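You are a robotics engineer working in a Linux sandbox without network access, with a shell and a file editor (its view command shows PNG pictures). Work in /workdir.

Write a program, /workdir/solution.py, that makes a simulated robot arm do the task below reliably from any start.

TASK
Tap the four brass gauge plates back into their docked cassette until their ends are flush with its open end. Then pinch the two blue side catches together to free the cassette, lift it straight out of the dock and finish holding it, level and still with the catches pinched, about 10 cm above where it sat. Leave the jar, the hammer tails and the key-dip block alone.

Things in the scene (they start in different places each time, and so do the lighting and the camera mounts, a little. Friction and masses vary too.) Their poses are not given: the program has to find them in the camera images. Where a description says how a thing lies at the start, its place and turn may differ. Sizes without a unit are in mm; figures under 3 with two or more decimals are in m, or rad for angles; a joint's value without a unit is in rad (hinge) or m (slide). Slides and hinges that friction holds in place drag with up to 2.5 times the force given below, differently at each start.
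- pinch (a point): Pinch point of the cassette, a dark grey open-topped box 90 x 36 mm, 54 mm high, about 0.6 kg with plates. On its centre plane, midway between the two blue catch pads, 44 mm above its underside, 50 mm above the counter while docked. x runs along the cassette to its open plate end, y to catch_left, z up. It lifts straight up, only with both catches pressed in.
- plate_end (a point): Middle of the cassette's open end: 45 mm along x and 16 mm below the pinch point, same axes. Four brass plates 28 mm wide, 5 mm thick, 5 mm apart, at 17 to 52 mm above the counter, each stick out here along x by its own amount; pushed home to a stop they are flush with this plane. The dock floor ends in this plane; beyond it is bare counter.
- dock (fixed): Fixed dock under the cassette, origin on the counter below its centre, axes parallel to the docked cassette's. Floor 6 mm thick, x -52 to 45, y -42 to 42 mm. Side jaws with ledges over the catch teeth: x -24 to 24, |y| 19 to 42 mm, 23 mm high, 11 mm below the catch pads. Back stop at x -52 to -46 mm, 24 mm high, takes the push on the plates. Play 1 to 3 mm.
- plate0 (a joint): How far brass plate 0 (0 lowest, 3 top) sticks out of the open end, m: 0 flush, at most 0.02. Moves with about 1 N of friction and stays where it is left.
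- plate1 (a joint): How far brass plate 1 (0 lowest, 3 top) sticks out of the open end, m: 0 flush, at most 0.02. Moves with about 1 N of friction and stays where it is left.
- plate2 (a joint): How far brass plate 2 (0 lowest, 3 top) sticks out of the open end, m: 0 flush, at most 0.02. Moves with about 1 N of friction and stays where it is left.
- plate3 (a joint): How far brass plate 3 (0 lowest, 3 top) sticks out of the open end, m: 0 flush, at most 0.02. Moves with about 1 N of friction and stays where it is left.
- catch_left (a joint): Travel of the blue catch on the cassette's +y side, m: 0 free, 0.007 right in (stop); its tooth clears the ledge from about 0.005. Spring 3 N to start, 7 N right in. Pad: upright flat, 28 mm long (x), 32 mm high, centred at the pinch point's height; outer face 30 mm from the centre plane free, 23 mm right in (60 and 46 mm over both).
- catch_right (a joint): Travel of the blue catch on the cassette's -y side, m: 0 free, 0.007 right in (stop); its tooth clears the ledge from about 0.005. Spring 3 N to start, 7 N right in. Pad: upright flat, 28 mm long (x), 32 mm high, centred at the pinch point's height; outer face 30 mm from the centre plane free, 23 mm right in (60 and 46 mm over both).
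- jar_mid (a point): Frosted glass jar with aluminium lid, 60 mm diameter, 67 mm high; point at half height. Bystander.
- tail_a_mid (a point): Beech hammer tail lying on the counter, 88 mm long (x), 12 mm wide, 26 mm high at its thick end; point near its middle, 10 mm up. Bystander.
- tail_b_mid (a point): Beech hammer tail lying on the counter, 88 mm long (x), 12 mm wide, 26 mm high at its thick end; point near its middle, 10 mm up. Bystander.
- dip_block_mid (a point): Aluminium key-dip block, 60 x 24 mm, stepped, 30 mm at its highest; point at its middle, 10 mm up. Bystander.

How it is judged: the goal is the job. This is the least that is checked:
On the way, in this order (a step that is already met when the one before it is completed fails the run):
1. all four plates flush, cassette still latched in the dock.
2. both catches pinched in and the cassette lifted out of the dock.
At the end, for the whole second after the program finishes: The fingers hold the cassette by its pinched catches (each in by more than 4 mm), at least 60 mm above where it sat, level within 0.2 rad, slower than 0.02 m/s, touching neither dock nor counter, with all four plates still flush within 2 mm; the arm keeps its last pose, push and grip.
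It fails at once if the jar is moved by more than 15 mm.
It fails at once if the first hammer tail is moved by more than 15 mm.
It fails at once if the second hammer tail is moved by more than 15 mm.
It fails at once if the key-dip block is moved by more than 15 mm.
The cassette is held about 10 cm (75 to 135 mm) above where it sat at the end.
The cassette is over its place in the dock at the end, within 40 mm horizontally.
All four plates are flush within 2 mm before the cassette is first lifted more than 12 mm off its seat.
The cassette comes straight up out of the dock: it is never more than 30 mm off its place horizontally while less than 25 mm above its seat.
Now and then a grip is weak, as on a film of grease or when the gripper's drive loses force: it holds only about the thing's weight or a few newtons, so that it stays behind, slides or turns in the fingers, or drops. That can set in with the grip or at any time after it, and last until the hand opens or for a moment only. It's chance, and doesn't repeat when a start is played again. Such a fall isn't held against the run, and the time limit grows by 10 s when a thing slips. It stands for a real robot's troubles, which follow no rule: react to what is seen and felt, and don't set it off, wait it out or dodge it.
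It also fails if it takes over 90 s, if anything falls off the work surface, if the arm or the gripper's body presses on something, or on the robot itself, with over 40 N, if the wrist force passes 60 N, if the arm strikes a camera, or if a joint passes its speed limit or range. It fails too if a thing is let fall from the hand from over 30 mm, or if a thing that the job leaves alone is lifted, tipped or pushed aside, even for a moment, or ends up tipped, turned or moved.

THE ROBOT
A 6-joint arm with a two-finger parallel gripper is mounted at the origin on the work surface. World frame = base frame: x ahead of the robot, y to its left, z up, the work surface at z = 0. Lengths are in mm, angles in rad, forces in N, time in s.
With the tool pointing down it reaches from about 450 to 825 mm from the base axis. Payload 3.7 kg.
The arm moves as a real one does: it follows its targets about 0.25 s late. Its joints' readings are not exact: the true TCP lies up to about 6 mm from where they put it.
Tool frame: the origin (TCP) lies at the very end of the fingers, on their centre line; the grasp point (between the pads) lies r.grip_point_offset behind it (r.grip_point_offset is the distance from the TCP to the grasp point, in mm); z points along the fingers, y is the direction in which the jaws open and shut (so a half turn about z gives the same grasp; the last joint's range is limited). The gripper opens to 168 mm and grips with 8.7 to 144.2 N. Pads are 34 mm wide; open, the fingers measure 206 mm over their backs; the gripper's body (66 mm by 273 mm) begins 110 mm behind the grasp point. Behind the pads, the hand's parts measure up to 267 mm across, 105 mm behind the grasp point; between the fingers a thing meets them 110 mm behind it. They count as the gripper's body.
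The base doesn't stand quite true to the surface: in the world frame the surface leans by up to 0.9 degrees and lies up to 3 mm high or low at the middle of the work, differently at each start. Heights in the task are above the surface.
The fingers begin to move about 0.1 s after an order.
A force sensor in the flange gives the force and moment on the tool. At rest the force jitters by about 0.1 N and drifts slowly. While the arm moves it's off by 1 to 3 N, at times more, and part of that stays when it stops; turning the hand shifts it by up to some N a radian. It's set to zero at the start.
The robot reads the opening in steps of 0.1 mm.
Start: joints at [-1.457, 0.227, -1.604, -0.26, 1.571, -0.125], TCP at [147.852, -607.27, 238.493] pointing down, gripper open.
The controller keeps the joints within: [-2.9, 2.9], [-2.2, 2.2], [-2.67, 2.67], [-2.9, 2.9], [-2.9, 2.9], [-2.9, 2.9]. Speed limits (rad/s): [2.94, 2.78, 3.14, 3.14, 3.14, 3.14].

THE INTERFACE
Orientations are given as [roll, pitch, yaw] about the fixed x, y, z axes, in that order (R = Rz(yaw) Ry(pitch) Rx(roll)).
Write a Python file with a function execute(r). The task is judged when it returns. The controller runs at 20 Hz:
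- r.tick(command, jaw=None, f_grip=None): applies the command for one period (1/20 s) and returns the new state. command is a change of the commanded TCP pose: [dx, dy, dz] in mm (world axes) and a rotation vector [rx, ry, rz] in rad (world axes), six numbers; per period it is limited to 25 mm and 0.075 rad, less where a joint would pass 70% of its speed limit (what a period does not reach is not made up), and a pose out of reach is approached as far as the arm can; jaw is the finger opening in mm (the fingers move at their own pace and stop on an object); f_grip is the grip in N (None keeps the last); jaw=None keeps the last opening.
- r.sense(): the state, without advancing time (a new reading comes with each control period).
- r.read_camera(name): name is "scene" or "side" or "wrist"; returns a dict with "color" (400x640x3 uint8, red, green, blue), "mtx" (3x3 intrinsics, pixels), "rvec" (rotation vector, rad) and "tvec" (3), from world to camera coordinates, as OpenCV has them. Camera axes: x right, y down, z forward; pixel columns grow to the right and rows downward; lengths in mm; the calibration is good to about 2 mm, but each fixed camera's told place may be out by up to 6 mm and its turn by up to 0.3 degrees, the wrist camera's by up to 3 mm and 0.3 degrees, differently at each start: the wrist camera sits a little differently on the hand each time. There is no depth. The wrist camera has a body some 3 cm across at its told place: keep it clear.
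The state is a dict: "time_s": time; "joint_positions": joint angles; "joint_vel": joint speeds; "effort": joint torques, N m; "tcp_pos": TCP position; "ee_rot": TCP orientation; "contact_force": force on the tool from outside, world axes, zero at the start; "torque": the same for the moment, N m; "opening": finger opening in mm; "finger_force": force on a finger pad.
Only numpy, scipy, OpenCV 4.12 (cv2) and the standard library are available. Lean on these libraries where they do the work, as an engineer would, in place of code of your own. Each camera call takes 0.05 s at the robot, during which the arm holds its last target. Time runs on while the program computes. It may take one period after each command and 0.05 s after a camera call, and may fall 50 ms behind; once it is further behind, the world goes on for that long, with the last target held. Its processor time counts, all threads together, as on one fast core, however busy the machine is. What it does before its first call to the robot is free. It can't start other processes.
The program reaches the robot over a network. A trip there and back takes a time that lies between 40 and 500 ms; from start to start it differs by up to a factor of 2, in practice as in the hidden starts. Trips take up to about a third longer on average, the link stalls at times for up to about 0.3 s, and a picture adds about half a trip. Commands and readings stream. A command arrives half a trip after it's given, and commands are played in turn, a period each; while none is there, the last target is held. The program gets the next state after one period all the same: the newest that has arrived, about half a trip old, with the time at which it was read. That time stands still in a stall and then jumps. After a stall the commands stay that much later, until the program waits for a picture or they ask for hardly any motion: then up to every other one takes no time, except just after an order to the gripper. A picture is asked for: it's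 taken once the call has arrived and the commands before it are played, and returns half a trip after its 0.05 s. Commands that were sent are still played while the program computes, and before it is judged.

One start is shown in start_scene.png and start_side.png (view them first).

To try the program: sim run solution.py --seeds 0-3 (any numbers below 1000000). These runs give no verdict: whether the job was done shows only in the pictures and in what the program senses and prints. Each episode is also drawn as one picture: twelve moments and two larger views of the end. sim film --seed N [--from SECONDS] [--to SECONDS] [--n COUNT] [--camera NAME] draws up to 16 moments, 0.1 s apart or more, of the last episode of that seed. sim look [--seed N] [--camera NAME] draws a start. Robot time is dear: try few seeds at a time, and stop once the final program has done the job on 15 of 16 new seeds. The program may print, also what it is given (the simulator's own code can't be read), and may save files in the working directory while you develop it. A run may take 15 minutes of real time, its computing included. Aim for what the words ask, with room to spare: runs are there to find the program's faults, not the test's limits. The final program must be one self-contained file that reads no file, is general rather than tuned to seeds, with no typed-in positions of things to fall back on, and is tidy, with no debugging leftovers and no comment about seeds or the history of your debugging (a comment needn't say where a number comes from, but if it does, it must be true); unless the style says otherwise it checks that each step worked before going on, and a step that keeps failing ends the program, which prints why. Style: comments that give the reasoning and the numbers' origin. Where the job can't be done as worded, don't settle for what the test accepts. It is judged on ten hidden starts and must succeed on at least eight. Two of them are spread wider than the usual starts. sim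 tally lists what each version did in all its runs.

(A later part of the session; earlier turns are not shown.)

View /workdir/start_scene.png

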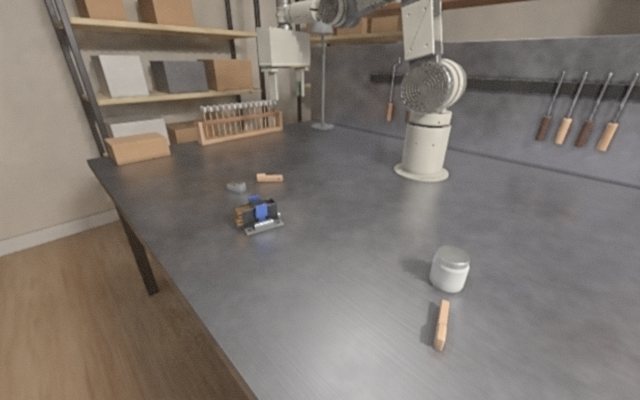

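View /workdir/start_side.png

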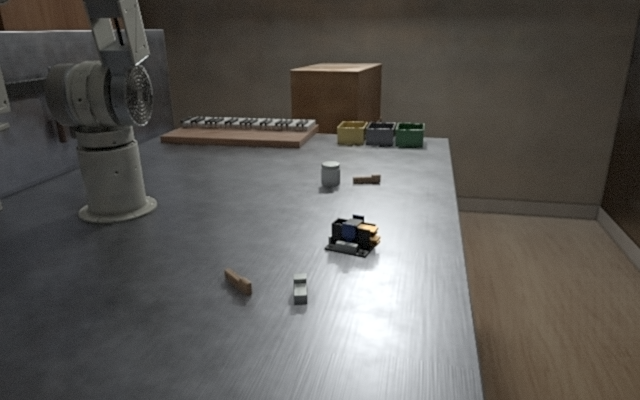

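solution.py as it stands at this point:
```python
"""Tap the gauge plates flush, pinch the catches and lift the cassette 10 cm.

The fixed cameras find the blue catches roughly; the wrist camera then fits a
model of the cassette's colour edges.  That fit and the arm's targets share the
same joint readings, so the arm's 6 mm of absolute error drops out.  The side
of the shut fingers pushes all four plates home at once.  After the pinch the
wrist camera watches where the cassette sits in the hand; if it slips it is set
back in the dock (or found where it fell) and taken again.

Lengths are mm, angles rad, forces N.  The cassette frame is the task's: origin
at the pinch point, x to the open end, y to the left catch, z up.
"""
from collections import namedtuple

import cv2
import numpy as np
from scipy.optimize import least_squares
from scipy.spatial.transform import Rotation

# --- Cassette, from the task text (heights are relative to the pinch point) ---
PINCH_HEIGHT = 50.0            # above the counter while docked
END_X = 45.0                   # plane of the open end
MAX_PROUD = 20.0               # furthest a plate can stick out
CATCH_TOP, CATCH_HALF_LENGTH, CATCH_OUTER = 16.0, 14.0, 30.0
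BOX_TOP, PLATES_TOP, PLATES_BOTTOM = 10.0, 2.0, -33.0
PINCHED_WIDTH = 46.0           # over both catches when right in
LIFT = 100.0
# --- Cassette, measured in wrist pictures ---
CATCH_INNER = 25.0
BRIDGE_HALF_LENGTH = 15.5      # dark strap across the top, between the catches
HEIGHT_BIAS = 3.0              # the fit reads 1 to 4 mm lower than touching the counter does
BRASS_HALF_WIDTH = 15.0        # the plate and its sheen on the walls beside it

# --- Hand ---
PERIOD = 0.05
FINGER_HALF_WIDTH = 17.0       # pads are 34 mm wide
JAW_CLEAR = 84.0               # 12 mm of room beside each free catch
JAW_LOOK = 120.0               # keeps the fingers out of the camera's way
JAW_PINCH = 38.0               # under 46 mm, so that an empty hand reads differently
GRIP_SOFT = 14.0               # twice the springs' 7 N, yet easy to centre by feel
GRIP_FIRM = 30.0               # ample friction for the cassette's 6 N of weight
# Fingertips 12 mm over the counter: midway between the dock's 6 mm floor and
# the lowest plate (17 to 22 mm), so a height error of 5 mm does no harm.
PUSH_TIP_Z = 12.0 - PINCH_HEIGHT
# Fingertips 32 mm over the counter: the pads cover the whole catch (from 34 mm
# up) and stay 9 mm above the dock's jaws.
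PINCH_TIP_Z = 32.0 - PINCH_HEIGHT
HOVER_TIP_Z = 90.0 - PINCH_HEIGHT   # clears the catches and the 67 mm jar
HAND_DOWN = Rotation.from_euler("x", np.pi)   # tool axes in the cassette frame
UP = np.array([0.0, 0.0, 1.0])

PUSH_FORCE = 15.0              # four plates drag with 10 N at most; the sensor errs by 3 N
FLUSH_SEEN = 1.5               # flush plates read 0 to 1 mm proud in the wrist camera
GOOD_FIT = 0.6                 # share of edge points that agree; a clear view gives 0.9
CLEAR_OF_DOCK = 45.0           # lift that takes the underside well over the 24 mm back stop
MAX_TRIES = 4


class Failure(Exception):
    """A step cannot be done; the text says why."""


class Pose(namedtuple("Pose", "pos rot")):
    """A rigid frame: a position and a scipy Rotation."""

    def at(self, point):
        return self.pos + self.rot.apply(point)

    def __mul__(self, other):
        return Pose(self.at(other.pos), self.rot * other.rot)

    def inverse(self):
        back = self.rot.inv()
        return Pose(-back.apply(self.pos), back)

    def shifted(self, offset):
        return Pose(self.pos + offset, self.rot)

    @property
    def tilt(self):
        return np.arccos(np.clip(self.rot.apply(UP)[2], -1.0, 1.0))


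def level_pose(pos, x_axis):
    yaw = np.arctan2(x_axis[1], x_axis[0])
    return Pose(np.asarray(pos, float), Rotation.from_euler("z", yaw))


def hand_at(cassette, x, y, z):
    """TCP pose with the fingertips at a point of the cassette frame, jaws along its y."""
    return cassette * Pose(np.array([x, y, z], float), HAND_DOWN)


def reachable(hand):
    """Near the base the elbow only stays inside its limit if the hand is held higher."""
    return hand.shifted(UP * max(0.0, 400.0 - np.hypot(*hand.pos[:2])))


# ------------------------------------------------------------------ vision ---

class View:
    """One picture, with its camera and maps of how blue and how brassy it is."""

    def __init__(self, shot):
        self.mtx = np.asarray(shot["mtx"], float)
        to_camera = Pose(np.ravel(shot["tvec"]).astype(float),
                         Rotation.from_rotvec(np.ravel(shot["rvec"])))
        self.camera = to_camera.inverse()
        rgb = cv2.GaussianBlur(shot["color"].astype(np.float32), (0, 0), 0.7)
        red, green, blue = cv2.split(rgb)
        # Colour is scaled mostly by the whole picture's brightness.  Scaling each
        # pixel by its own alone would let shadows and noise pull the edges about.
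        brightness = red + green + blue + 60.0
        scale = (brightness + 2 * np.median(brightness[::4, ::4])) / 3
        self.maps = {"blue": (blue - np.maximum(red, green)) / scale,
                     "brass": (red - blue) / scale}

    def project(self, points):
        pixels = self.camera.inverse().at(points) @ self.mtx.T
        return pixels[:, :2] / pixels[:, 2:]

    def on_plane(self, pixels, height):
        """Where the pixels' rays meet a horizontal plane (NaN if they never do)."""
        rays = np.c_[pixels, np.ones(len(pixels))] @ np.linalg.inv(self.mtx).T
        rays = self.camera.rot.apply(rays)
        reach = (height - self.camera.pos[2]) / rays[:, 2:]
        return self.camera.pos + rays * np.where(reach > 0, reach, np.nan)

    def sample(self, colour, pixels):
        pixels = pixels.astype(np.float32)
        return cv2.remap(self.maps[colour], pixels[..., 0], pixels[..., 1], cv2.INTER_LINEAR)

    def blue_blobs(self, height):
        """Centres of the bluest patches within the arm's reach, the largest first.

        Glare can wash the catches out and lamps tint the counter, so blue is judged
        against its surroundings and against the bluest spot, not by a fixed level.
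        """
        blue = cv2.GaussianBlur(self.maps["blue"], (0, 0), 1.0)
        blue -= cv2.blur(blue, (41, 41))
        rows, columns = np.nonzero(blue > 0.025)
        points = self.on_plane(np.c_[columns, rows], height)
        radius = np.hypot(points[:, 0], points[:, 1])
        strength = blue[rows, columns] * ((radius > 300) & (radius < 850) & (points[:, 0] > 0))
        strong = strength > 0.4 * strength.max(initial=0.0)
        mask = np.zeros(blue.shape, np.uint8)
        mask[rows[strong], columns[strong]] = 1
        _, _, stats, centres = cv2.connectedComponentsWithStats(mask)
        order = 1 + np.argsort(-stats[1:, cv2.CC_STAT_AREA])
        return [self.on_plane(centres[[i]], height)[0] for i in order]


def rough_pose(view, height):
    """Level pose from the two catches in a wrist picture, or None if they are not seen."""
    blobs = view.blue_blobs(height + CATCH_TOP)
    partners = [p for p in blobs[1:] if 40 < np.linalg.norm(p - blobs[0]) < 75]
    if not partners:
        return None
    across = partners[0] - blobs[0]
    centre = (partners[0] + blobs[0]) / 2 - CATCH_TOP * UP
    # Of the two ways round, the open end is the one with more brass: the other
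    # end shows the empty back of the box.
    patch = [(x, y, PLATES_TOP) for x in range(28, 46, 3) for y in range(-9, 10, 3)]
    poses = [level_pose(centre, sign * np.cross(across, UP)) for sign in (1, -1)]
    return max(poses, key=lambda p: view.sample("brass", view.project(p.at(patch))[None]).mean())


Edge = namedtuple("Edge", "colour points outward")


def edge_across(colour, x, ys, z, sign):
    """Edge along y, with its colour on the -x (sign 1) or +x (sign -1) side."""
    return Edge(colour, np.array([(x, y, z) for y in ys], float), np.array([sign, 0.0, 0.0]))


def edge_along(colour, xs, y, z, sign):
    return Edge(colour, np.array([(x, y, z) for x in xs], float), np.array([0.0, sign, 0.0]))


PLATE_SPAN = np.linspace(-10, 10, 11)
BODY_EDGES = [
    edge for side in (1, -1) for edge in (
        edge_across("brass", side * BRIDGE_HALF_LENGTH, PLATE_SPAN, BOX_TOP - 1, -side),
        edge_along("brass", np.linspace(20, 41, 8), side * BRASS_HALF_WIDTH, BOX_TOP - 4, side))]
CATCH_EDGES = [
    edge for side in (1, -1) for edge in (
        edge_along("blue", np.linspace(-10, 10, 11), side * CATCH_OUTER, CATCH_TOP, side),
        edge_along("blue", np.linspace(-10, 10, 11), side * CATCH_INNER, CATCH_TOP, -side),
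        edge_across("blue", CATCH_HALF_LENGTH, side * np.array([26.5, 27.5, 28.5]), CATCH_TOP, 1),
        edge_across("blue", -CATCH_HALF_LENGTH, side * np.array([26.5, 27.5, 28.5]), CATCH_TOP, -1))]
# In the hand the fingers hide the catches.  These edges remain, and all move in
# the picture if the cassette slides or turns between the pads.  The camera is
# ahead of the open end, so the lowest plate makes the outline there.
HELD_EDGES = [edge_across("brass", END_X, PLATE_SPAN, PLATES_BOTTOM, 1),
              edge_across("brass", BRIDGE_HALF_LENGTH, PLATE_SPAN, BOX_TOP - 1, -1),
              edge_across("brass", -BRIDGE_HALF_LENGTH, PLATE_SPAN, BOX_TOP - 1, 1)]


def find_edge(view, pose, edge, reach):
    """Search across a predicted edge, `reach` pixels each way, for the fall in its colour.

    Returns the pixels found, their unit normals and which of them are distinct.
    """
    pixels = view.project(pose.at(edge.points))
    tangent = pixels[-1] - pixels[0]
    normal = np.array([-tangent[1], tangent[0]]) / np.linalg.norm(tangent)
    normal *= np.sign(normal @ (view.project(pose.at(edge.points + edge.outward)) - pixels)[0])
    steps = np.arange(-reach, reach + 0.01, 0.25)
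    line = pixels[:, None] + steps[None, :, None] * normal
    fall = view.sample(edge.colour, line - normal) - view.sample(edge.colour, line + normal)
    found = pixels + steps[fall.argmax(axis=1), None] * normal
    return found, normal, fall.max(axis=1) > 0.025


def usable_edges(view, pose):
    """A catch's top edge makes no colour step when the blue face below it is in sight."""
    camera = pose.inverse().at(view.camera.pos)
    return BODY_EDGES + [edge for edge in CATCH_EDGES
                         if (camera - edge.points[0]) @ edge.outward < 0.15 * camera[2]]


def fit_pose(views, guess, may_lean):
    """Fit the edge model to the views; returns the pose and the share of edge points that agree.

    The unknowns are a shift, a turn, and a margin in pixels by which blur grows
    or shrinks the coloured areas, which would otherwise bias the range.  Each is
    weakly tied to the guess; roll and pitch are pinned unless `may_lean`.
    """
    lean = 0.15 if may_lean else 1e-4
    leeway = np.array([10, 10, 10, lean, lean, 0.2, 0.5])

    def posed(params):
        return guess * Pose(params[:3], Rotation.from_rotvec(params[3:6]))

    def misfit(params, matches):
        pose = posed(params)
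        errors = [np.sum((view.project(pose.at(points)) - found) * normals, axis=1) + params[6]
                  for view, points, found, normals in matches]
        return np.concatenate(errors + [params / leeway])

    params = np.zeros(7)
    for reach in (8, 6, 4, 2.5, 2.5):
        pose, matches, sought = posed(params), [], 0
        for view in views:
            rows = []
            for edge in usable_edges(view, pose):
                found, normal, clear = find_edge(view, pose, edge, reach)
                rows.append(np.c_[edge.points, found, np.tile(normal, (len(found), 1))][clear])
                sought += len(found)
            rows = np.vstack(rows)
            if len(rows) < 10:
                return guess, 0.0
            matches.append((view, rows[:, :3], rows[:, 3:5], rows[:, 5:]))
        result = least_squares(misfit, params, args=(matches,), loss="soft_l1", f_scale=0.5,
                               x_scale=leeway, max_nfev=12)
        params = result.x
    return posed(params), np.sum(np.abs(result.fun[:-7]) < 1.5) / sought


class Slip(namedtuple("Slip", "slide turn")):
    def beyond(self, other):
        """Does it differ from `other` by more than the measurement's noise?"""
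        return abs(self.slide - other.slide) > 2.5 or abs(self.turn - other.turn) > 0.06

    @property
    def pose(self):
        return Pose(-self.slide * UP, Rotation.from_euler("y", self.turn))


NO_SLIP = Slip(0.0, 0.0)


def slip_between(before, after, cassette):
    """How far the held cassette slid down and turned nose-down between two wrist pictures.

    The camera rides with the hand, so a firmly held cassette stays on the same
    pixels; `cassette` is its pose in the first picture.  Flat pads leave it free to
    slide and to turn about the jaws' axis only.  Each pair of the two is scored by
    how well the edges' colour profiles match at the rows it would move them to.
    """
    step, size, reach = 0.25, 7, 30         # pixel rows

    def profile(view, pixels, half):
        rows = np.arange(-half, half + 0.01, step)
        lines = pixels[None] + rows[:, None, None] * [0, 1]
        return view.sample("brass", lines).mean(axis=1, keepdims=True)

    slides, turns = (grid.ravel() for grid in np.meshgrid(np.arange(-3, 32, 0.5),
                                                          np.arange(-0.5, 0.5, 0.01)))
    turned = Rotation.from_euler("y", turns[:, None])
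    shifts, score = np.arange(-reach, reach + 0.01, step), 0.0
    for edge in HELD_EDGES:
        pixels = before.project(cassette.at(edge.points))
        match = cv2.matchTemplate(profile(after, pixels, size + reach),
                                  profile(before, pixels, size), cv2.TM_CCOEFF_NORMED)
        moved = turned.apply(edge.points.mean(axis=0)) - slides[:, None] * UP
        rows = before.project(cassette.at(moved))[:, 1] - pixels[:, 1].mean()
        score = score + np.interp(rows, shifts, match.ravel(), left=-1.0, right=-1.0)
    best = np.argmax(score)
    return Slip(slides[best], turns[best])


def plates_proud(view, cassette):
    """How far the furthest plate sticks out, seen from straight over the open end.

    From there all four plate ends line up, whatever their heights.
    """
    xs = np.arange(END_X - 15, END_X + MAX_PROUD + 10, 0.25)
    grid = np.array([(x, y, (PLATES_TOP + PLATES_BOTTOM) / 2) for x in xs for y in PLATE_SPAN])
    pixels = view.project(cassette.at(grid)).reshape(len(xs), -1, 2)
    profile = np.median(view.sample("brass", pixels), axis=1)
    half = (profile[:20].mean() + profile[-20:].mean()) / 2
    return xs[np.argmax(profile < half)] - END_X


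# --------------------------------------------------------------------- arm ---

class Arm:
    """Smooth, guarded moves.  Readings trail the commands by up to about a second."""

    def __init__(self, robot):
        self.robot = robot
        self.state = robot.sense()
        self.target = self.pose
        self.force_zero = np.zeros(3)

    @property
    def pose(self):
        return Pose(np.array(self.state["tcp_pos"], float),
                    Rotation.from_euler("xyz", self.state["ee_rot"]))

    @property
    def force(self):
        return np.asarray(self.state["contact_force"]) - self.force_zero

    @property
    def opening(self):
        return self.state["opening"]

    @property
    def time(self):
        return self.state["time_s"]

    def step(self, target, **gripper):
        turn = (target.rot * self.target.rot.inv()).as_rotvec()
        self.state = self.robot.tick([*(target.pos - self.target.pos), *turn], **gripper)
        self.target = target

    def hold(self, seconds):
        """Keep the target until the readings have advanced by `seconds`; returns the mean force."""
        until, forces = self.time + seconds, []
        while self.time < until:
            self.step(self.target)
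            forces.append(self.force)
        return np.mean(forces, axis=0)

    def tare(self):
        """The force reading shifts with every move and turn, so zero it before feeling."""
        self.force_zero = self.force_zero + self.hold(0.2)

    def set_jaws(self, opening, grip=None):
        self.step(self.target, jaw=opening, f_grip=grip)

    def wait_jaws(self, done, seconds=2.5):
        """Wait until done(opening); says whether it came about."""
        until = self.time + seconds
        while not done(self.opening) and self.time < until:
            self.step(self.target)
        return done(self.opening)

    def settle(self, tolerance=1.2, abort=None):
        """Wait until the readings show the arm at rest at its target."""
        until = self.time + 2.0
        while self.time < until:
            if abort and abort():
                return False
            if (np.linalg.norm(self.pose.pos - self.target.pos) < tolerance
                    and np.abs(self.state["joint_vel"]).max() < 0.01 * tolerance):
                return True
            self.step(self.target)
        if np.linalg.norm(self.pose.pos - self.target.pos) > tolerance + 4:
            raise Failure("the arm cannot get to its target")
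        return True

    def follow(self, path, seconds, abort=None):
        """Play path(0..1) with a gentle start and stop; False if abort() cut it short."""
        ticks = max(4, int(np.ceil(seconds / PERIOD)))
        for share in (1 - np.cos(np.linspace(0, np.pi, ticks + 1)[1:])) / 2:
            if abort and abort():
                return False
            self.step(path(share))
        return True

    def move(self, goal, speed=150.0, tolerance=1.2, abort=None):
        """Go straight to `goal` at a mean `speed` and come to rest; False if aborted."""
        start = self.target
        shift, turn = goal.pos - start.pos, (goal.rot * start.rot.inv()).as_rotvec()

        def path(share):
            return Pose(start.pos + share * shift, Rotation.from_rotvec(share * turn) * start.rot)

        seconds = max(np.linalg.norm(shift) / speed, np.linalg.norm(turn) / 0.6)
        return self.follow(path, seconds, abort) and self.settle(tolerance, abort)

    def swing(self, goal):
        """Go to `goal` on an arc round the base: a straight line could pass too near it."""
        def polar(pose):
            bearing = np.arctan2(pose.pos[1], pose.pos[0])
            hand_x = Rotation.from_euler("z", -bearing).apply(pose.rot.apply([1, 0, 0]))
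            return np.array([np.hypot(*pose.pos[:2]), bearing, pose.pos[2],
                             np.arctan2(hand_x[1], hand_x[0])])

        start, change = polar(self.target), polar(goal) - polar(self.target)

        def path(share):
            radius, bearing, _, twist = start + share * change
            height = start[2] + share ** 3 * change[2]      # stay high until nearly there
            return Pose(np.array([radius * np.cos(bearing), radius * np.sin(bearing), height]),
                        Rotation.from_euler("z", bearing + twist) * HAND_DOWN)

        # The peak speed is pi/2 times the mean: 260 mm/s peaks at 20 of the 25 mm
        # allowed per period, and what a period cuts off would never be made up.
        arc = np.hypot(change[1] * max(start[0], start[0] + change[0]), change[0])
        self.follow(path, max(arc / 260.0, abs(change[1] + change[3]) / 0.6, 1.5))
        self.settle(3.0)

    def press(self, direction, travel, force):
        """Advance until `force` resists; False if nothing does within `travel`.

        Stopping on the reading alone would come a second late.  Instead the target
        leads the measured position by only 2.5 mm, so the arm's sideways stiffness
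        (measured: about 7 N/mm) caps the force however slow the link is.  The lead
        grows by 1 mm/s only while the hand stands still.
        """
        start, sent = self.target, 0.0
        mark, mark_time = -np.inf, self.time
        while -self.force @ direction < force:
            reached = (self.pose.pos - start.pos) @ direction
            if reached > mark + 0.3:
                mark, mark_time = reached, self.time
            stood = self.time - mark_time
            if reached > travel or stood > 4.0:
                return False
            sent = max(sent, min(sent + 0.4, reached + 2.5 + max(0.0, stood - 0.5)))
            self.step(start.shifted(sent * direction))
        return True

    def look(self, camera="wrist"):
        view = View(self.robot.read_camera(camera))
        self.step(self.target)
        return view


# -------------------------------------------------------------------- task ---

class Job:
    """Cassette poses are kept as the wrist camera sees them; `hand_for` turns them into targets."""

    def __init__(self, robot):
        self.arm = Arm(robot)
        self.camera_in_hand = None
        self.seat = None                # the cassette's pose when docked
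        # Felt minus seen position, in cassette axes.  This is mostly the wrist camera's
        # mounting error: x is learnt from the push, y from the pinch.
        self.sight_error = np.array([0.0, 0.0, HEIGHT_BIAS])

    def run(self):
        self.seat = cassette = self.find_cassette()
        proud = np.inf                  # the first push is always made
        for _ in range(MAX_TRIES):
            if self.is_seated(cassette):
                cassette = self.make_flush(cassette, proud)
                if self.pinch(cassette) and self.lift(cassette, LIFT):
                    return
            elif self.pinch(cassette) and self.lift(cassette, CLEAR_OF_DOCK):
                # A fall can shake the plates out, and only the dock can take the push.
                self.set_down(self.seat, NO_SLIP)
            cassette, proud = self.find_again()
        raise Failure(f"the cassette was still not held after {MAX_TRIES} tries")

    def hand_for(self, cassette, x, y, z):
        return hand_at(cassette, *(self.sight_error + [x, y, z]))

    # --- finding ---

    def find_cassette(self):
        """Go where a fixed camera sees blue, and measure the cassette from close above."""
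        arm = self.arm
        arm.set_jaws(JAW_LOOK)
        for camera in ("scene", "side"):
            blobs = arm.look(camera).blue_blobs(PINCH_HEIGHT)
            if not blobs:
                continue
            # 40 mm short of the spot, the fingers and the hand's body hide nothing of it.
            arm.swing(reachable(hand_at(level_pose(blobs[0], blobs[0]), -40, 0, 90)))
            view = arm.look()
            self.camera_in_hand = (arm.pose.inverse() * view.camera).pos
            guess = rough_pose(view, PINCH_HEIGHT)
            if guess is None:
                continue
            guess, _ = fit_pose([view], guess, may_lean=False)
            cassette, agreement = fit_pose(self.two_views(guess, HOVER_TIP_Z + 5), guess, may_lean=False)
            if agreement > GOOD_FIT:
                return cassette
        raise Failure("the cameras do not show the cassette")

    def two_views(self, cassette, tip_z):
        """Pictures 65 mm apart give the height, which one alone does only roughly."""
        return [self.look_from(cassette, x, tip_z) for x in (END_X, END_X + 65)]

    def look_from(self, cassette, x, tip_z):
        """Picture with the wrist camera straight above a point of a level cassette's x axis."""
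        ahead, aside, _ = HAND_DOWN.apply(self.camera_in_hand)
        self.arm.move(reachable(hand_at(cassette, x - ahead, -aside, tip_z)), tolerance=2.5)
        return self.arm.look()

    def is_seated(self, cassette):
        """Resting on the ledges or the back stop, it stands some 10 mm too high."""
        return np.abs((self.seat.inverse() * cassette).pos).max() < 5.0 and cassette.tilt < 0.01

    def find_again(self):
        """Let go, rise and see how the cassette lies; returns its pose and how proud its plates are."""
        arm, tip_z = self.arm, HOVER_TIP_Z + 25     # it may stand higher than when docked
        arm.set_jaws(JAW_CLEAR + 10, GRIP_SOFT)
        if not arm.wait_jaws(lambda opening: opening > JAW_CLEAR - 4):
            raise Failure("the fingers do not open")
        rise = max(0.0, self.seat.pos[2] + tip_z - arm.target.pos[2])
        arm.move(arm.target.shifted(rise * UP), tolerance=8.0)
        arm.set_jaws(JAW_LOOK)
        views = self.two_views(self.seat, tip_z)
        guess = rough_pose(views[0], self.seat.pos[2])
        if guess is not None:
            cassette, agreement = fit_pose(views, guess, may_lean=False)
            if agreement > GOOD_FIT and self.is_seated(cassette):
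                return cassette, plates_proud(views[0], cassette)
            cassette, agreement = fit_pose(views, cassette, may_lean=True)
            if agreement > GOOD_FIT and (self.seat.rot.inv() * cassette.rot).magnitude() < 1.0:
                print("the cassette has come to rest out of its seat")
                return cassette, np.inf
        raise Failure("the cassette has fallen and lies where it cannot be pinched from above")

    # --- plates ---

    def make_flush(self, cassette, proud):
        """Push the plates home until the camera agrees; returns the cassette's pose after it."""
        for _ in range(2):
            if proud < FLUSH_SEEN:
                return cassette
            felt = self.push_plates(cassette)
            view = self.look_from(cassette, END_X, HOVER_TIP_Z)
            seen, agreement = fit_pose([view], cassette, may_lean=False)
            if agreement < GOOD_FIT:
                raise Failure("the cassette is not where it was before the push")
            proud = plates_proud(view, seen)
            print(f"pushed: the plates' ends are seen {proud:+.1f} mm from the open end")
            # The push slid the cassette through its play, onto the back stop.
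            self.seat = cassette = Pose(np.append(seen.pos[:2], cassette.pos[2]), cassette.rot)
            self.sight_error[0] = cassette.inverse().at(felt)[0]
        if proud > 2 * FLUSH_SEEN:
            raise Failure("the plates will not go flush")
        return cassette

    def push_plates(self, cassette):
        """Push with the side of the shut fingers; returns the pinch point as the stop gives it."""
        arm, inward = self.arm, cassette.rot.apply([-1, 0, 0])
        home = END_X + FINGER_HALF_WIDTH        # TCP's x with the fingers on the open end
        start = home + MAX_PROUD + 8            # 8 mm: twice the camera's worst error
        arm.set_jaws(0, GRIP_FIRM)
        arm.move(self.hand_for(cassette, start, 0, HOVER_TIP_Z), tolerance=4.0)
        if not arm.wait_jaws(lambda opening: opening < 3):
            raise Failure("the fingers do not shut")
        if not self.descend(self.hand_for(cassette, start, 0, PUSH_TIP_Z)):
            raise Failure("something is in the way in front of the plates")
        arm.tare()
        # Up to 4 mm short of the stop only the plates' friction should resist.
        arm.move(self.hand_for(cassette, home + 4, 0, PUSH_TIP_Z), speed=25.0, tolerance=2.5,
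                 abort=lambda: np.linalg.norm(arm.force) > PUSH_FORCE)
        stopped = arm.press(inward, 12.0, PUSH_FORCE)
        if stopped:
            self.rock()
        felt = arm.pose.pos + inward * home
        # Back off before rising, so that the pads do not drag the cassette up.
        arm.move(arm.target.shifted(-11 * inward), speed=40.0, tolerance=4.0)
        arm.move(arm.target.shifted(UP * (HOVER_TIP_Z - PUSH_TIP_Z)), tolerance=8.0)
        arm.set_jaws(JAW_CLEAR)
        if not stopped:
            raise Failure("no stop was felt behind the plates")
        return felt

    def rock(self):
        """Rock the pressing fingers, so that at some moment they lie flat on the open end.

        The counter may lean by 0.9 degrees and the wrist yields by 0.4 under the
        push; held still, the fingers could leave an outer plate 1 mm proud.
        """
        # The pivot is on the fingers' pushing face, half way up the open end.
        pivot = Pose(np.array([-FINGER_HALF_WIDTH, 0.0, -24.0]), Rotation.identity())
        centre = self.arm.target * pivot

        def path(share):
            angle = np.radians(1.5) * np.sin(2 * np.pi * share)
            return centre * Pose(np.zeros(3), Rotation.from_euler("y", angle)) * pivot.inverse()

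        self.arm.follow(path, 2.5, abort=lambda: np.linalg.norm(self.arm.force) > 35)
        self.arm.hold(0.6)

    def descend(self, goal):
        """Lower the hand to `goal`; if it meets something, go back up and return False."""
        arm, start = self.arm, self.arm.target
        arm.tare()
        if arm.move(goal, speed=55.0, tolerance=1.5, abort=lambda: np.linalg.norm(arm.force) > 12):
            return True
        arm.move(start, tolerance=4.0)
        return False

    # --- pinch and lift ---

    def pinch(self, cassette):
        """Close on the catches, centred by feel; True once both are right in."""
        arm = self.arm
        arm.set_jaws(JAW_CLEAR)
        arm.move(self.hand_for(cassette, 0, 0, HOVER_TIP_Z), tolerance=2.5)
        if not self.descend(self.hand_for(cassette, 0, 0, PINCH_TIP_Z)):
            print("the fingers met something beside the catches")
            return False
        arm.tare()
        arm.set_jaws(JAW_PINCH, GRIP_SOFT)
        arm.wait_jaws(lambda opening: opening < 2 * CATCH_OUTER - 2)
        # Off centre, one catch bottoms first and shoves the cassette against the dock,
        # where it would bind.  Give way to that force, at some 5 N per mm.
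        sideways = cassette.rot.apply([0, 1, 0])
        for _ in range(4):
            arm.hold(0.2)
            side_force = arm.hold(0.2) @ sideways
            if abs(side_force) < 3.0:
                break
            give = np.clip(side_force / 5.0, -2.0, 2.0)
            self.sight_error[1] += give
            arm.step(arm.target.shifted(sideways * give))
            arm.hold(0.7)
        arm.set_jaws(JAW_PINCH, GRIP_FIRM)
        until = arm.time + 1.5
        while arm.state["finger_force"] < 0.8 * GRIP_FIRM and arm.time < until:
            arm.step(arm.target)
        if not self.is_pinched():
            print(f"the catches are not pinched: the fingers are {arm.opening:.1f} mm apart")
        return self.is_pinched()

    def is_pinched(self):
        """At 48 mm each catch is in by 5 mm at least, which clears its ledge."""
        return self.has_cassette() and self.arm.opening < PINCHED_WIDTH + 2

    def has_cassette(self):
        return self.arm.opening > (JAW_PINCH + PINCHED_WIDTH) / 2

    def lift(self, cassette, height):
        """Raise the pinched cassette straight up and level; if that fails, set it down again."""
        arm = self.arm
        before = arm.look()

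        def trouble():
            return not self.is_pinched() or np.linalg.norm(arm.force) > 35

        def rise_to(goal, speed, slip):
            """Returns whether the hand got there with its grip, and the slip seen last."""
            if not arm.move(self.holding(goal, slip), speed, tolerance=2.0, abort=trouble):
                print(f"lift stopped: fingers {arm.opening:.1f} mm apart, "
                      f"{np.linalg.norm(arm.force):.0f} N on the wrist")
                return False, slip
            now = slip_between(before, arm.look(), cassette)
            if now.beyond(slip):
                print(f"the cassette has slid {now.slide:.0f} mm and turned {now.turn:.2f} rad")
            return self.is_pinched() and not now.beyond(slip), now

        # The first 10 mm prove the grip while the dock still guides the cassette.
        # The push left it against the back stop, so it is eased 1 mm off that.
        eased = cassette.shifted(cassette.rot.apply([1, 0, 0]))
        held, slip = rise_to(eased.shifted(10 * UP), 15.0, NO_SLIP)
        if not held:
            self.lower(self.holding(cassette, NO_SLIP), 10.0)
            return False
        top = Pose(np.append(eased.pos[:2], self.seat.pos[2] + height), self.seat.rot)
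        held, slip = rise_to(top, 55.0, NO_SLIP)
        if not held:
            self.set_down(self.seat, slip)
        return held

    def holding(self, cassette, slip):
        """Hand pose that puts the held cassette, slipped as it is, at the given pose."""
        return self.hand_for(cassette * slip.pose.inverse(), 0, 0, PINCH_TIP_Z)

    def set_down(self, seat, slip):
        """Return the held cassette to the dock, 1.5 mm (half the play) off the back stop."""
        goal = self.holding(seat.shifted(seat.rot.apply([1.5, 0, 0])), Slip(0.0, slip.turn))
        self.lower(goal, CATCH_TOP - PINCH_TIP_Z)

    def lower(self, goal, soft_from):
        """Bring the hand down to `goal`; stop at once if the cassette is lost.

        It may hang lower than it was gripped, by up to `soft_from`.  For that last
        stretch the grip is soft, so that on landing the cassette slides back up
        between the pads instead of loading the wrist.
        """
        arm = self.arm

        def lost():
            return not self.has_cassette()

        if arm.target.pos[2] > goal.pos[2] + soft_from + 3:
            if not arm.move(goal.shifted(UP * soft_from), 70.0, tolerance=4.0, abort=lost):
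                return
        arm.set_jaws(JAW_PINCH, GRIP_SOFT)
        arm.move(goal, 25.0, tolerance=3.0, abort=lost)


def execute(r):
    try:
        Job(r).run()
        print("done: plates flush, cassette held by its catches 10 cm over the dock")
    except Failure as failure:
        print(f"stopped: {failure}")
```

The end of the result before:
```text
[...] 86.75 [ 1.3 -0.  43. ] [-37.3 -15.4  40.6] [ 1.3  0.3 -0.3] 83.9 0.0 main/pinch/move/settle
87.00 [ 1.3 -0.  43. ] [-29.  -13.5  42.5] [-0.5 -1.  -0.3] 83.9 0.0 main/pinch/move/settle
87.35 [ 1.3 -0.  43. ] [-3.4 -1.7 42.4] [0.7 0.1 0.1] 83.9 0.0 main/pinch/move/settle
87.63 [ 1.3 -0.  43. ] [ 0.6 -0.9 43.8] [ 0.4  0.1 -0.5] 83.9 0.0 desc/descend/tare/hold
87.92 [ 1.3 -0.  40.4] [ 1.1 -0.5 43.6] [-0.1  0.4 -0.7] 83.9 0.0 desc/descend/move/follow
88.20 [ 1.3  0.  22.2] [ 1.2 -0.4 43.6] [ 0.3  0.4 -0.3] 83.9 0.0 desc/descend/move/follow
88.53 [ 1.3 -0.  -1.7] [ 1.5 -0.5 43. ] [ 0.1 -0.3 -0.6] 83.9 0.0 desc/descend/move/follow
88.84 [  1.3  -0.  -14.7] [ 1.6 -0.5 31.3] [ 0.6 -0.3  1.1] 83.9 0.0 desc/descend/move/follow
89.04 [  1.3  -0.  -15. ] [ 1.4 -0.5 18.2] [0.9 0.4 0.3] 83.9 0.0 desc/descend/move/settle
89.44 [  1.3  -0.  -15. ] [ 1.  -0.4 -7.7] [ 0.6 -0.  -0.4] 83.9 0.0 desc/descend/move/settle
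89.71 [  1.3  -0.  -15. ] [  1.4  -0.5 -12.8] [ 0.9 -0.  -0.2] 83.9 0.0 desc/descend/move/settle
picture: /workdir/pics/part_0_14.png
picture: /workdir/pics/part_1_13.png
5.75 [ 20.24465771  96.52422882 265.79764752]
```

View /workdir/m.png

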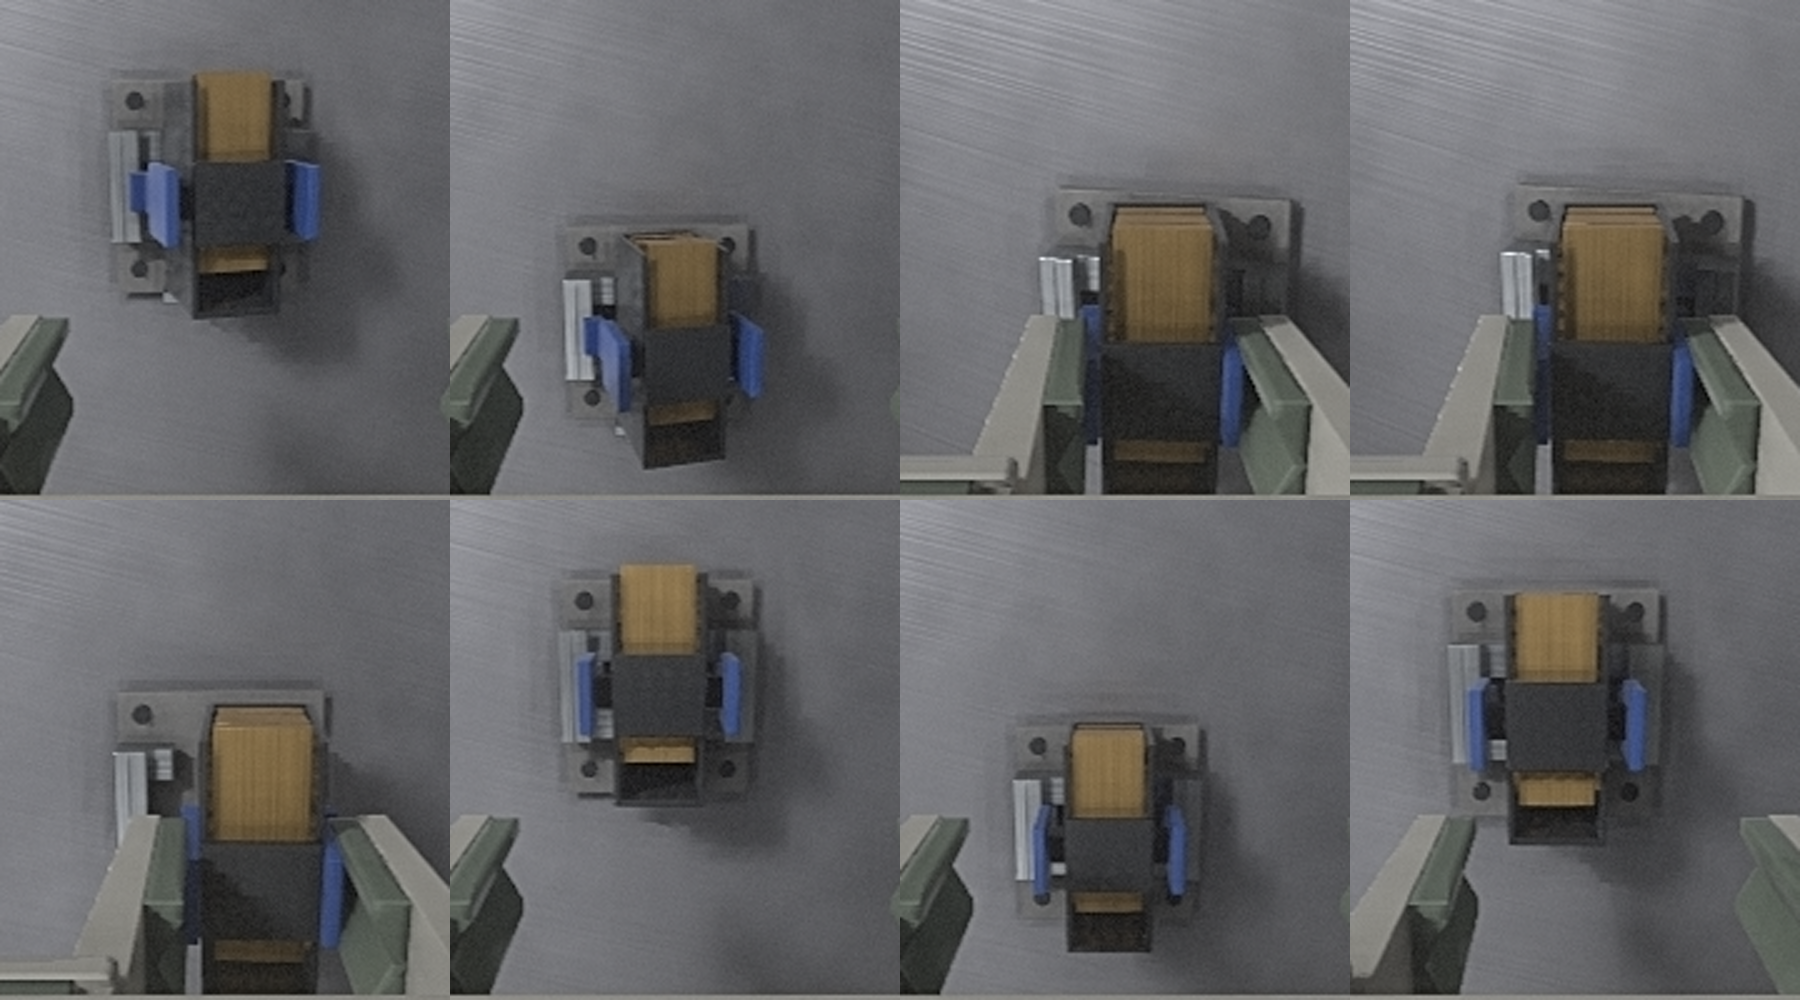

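```bash
cd /workdir; python3 - <<'E'
s=open('solution.py').read()
def rep(a,b):
    global s
    assert a in s,a
    s=s.replace(a,b)
def between(a,b,new):
    global s
    i=s.index(a); j=s.index(b,i) if b else len(s)
    s=s[:i]+new+s[j:]
between("    def move(self","    def swing",'''    def glide(self, goal, speed, abort=None):
        """Command a straight line to `goal` at a mean `speed`; False if aborted."""
        start = self.target
        shift, turn = goal.pos - start.pos, (goal.rot * start.rot.inv()).as_rotvec()

        def path(share):
            return Pose(start.pos + share * shift, Rotation.from_rotvec(share * turn) * start.rot)

        return self.follow(path, max(np.linalg.norm(shift) / speed, np.linalg.norm(turn) / 0.6), abort)

    def move(self, goal, speed=150.0, tolerance=2.5, abort=None):
        """Go straight to `goal` and see the arm come to rest there; False if aborted."""
        return self.glide(goal, speed, abort) and self.settle(tolerance, abort)

    def pass_by(self, goal, speed=150.0):
        """Go to a corner of a path, pausing just for the arm's 0.25 s lag so as not to cut it."""
        self.glide(goal, speed)
        for _ in range(5):
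            self.step(goal)

''')
rep("def settle(self, tolerance=1.2, abort=None)","def settle(self, tolerance, abort=None)")
rep("self.arm.move(reachable(hand_at(cassette, x - ahead, -aside, tip_z)), tolerance=2.5)","self.arm.move(reachable(hand_at(cassette, x - ahead, -aside, tip_z)))")
rep('''                if self.pinch(cassette) and self.lift(cassette, LIFT):
                    return
            elif self.pinch(cassette) and self.lift(cassette, CLEAR_OF_DOCK):
                # A fall can shake the plates out, and only the dock can take the push.
                self.set_down(self.seat, NO_SLIP)
''','''                if self.pinch(cassette) and self.lift(cassette):
                    return
            elif self.pinch(cassette):
                # A fall shakes the plates out, and only the dock can take the push.
                self.reseat(cassette)
''')
rep('''            cassette, agreement = fit_pose(self.two_views(guess, HOVER_TIP_Z + 5), guess, may_lean=False)
''','''            views = [self.look_from(guess, x, HOVER_TIP_Z + 5) for x in VIEWPOINTS]
            cassette, agreement = fit_pose(views, guess, may_lean=False)
''')
between("    def two_views","    def look_from","")
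between("        rise = max(0.0","    # --- plates",'''        arm.pass_by(arm.target.shifted(UP * max(0.0, self.seat.pos[2] + tip_z - arm.target.pos[2])))
        arm.set_jaws(JAW_LOOK)
        view = self.look_from(self.seat, VIEWPOINTS[0], tip_z)
        guess = rough_pose(view, self.seat.pos[2])
        if guess is not None:
            cassette, agreement = fit_pose([view], guess, may_lean=False)
            if agreement > GOOD_FIT and self.is_seated(cassette):
                proud = plates_proud(view, cassette)
                return Pose(np.append(cassette.pos[:2], self.seat.pos[2]), cassette.rot), proud
            views = [view, self.look_from(self.seat, VIEWPOINTS[1], tip_z)]
            cassette, _ = fit_pose(views, guess, may_lean=False)
            cassette, agreement = fit_pose(views, cassette, may_lean=True)
            if agreement > GOOD_FIT and (self.seat.rot.inv() * cassette.rot).magnitude() < 1.0:
                print("the cassette has come to rest out of its seat")
                return cassette, np.inf
        raise Failure("the cassette has fallen and lies where it cannot be pinched from above")

''')
rep('''        return np.abs((self.seat.inverse() * cassette).pos).max() < 5.0 and cassette.tilt < 0.01''',
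'''        offset = np.abs((self.seat.inverse() * cassette).pos)
        return np.all(offset < [5.0, 3.0, 6.0]) and cassette.tilt < 0.01''')
rep('''        # Up to 4 mm short of the stop only the plates' friction should resist.
        arm.move(self.hand_for(cassette, home + 4, 0, PUSH_TIP_Z), speed=25.0, tolerance=2.5,
''','''        # With the camera 4 mm out, the play and the arm's give keep this under 20 N.
        arm.move(self.hand_for(cassette, home + 1, 0, PUSH_TIP_Z), speed=25.0, tolerance=4.0,
''')
rep("arm.press(inward, 12.0, PUSH_FORCE)","arm.press(inward, 10.0, PUSH_FORCE)")
rep('''        arm.move(arm.target.shifted(-11 * inward), speed=40.0, tolerance=4.0)
        arm.move(arm.target.shifted(UP * (HOVER_TIP_Z - PUSH_TIP_Z)), tolerance=8.0)
''','''        arm.pass_by(arm.target.shifted(-12 * inward), speed=40.0)
        arm.move(arm.target.shifted(UP * (HOVER_TIP_Z - PUSH_TIP_Z)), tolerance=12.0)
''')
rep('''self.arm.follow(path, 2.5, abort=lambda: np.linalg.norm(self.arm.force) > 35)
        self.arm.hold(0.6)''','''self.arm.follow(path, 2.0, abort=lambda: np.linalg.norm(self.arm.force) > FORCE_LIMIT)
        self.arm.hold(0.6)''')
rep("arm.move(self.hand_for(cassette, 0, 0, HOVER_TIP_Z), tolerance=2.5)","arm.move(self.hand_for(cassette, 0, 0, HOVER_TIP_Z), tolerance=4.0)")
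between("    def has_cassette","def execute",'''    def has_cassette(self):
        return self.arm.opening > JAW_PINCH + 4 and self.arm.state["finger_force"] > 0.5

    def carry(self, cassette, speed, slip=NO_SLIP):
        """Take the held cassette to a pose; False as soon as the pinch fails or it snags."""
        arm = self.arm

        def trouble():
            return not self.is_pinched() or np.linalg.norm(arm.force) > FORCE_LIMIT

        if arm.move(self.holding(cassette, slip), speed, abort=trouble):
            return True
        print(f"lift stopped: fingers {arm.opening:.1f} mm apart, "
              f"{np.linalg.norm(arm.force):.0f} N on the wrist")
        return False

    def holding(self, cassette, slip=NO_SLIP):
        """Hand pose that puts the held cassette, slipped as it is, at the given pose."""
        return self.hand_for(cassette * slip.pose.inverse(), 0, 0, PINCH_TIP_Z)

    def lift(self, cassette):
        """Raise the pinched cassette to its final place; if that fails, set it down again."""
        arm = self.arm
        before = arm.look()

        def look_for_slip():
            slip = slip_between(before, arm.look(), cassette)
            if slip.beyond(NO_SLIP):
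                print(f"the cassette has slid {slip.slide:.0f} mm and turned {slip.turn:.2f} rad")
            return slip

        # The first 10 mm prove the grip while the dock still guides the cassette.
        # The push left it against the back stop, so it is eased 1 mm off that.
        eased = cassette.shifted(cassette.rot.apply([1, 0, 0]))
        if not self.carry(eased.shifted(10 * UP), 15.0) or look_for_slip().beyond(NO_SLIP):
            self.lower(self.holding(cassette))
            return False

        slip = NO_SLIP
        for _ in range(2):
            if not self.carry(eased.shifted(LIFT * UP), 55.0, slip):
                break
            allowed_for, slip = slip, look_for_slip()
            if not slip.beyond(allowed_for) and self.is_pinched():
                return True
            # If it has come to a stop with over half of each catch between the pads,
            # the hand can make up for the slip.  Otherwise it needs a fresh grip.
            arm.set_jaws(JAW_PINCH, GRIP_HARD)
            if not self.is_pinched() or slip.slide > 15 or abs(slip.turn) > 0.4:
                break
            earlier, slip = slip, look_for_slip()
            if slip.beyond(earlier):
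                break
        self.set_down(slip)
        return False

    def reseat(self, cassette):
        """Take the cassette from where it came to rest, level it and stand it in the dock."""
        clear = Pose(np.append(cassette.pos[:2], self.seat.pos[2] + CLEAR_OF_DOCK), self.seat.rot)
        self.carry(clear, 40.0)
        self.set_down(NO_SLIP)

    def set_down(self, slip):
        """Return the cassette to its seat, 1.5 mm (half the play) off the back stop.

        The hand makes up for its turn but not for its slide: landing undoes that.
        """
        seat = self.seat.shifted(self.seat.rot.apply([1.5, 0, 0]))
        self.lower(self.holding(seat, Slip(0.0, slip.turn)))

    def lower(self, goal):
        """Bring the hand down to `goal`, unless the cassette is lost: it might then be in the way.

        It may hang lower than it was gripped, by up to the catches' overlap with the
        pads.  For that last stretch the grip is light, so that on landing the cassette
        slides back up between the pads instead of loading the wrist.
        """
        arm, overlap = self.arm, CATCH_TOP - PINCH_TIP_Z

        def reaches(pose, speed):
            # A grip may fail for a moment and come back; an empty hand shuts further.
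            while not arm.glide(pose, speed, abort=lambda: not self.has_cassette()):
                arm.wait_jaws(lambda opening: self.has_cassette() or opening < JAW_PINCH + 4)
                if not self.has_cassette():
                    return False
            return True

        if arm.target.pos[2] > goal.pos[2] + overlap and not reaches(goal.shifted(UP * overlap), 70.0):
            return
        arm.set_jaws(JAW_PINCH, GRIP_LIGHT)
        if reaches(goal, 25.0):
            arm.hold(0.5)


''')
between("JAW_PINCH =","# Fingertips 12",'''JAW_PINCH = 36.0               # well under 46 mm, so that an empty hand reads differently
GRIP_LIGHT = 10.0              # just keeps the catches in against their 7 N springs
GRIP_SOFT = 14.0               # pinches surely, yet is easy to centre by feel
GRIP_FIRM = 30.0               # ample friction for the cassette's 6 N of weight
GRIP_HARD = 60.0               # the first answer to a slip
''')
rep("GOOD_FIT =",'''FORCE_LIMIT = 35.0             # leaves room under the wrist's 60 N for the late reading
# Camera positions along the cassette.  The first, over the open end, shows whether the
# plates are flush; the second gives the height, which one picture does only roughly.
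VIEWPOINTS = (END_X, END_X + 65)
GOOD_FIT =''')
open('solution.py','w').write(s)
m=open('mk.py').read()
m=m.replace("jaw=38","jaw=36")
open('mk.py','w').write(m)
E
python3 mk.py blip3:3,blip3:70; sim run dev.py --seeds 13;python3 mk.py drop:15; sim run dev.py --seeds 15
```

```text
seed 13: ran (74.02 s)
  peaks (forces smoothed over 0.04 s; joint_speed as a share of its limit): {'wrist_N': 24.58, 'joint_speed': 0.22}
  printed:
     fit t=5.4 1 [589.24 -36.88  49.16] [  0.     0.   -14.59] 1.00
     fit t=10.0 2 [588.16 -36.47  47.86] [  0.     0.   -14.98] 0.93
     fit t=26.6 1 [586.25 -36.08  46.32] [  0.     0.   -14.87] 0.98
    pushed: the plates' ends are seen +0.5 mm from the open end
    INJECT blip3 34.1083
     marks t=35.2 [10.   -0.01] 43.815
    the cassette has slid 10 mm and turned -0.01 rad
     fit t=40.1 1 [589.33 -37.83  46.49] [ -0.     0.   -14.87] 0.99
     marks t=51.2 [0. 0.] 44.449999999999996
    INJECT blip3 52.9
    lift stopped: fingers 50.9 mm apart, 6 N on the wrist
     fit t=60.3 1 [587.91 -37.13  47.92] [  0.     0.   -14.97] 1.00
     marks t=69.0 [0. 0.] 44.449999999999996
     marks t=72.2 [ 0.5  -0.01] 44.449999999999996
    done: plates flush, cassette held by its catches 10 cm over the dock
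    d/r_586_-36.pk sight [-0.31  2.3   3.  ] lat 0.48
seed 13 drawn, picture: /workdir/pics/film_19_13.png
1 run
seed 15: ran (81.88 s)
  peaks (forces smoothed over 0.04 s; joint_speed as a share of its limit): {'wrist_N': 36.47, 'joint_speed': 0.28}
  printed:
     fit t=5.0 1 [524.29 -12.77  46.8 ] [  0.     0.   -47.28] 0.99
     fit t=9.6 2 [526.02 -12.88  44.84] [  0.     0.   -47.97] 0.91
     fit t=28.4 1 [525.03 -11.94  44.8 ] [  0.     0.   -48.19] 0.98
    pushed: the plates' ends are seen +0.2 mm from the open end
     marks t=37.0 [ 0.   -0.01] 44.449999999999996
    INJECT drop 37.7917
    lift stopped: fingers 52.1 mm apart, 5 N on the wrist
     fit t=41.7 1 [536.11  -6.59  39.05] [ -0.     0.   -43.81] 0.84
     fit t=43.4 2 [536.17  -6.95  44.22] [ -0.    0.  -44.3] 0.71
     fit t=43.4 2 [534.16 -10.19  51.62] [-17.41   5.74 -41.22] 0.99
    the cassette has come to rest out of its seat
     fit t=55.4 1 [518.82 -19.03  33.41] [  0.     0.   -44.82] 0.38
     fit t=57.1 2 [523.73 -19.35  56.04] [  0.     0.   -47.04] 0.43
     fit t=57.1 2 [522.99 -18.02  53.36] [ 19.77   4.66 -47.22] 0.89
    the cassette has come to rest out of its seat
     fit t=69.3 1 [528.42 -14.    44.07] [ -0.     0.   -48.29] 1.00
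     marks t=77.5 [0. 0.] 44.449999999999996
     marks t=80.3 [0. 0.] 44.449999999999996
    done: plates flush, cassette held by its catches 10 cm over the dock
    d/r_525_-11.pk sight [-0.13 -2.76  3.  ] lat 0.38
seed 15 drawn, picture: /workdir/pics/film_20_15.png
1 run
```

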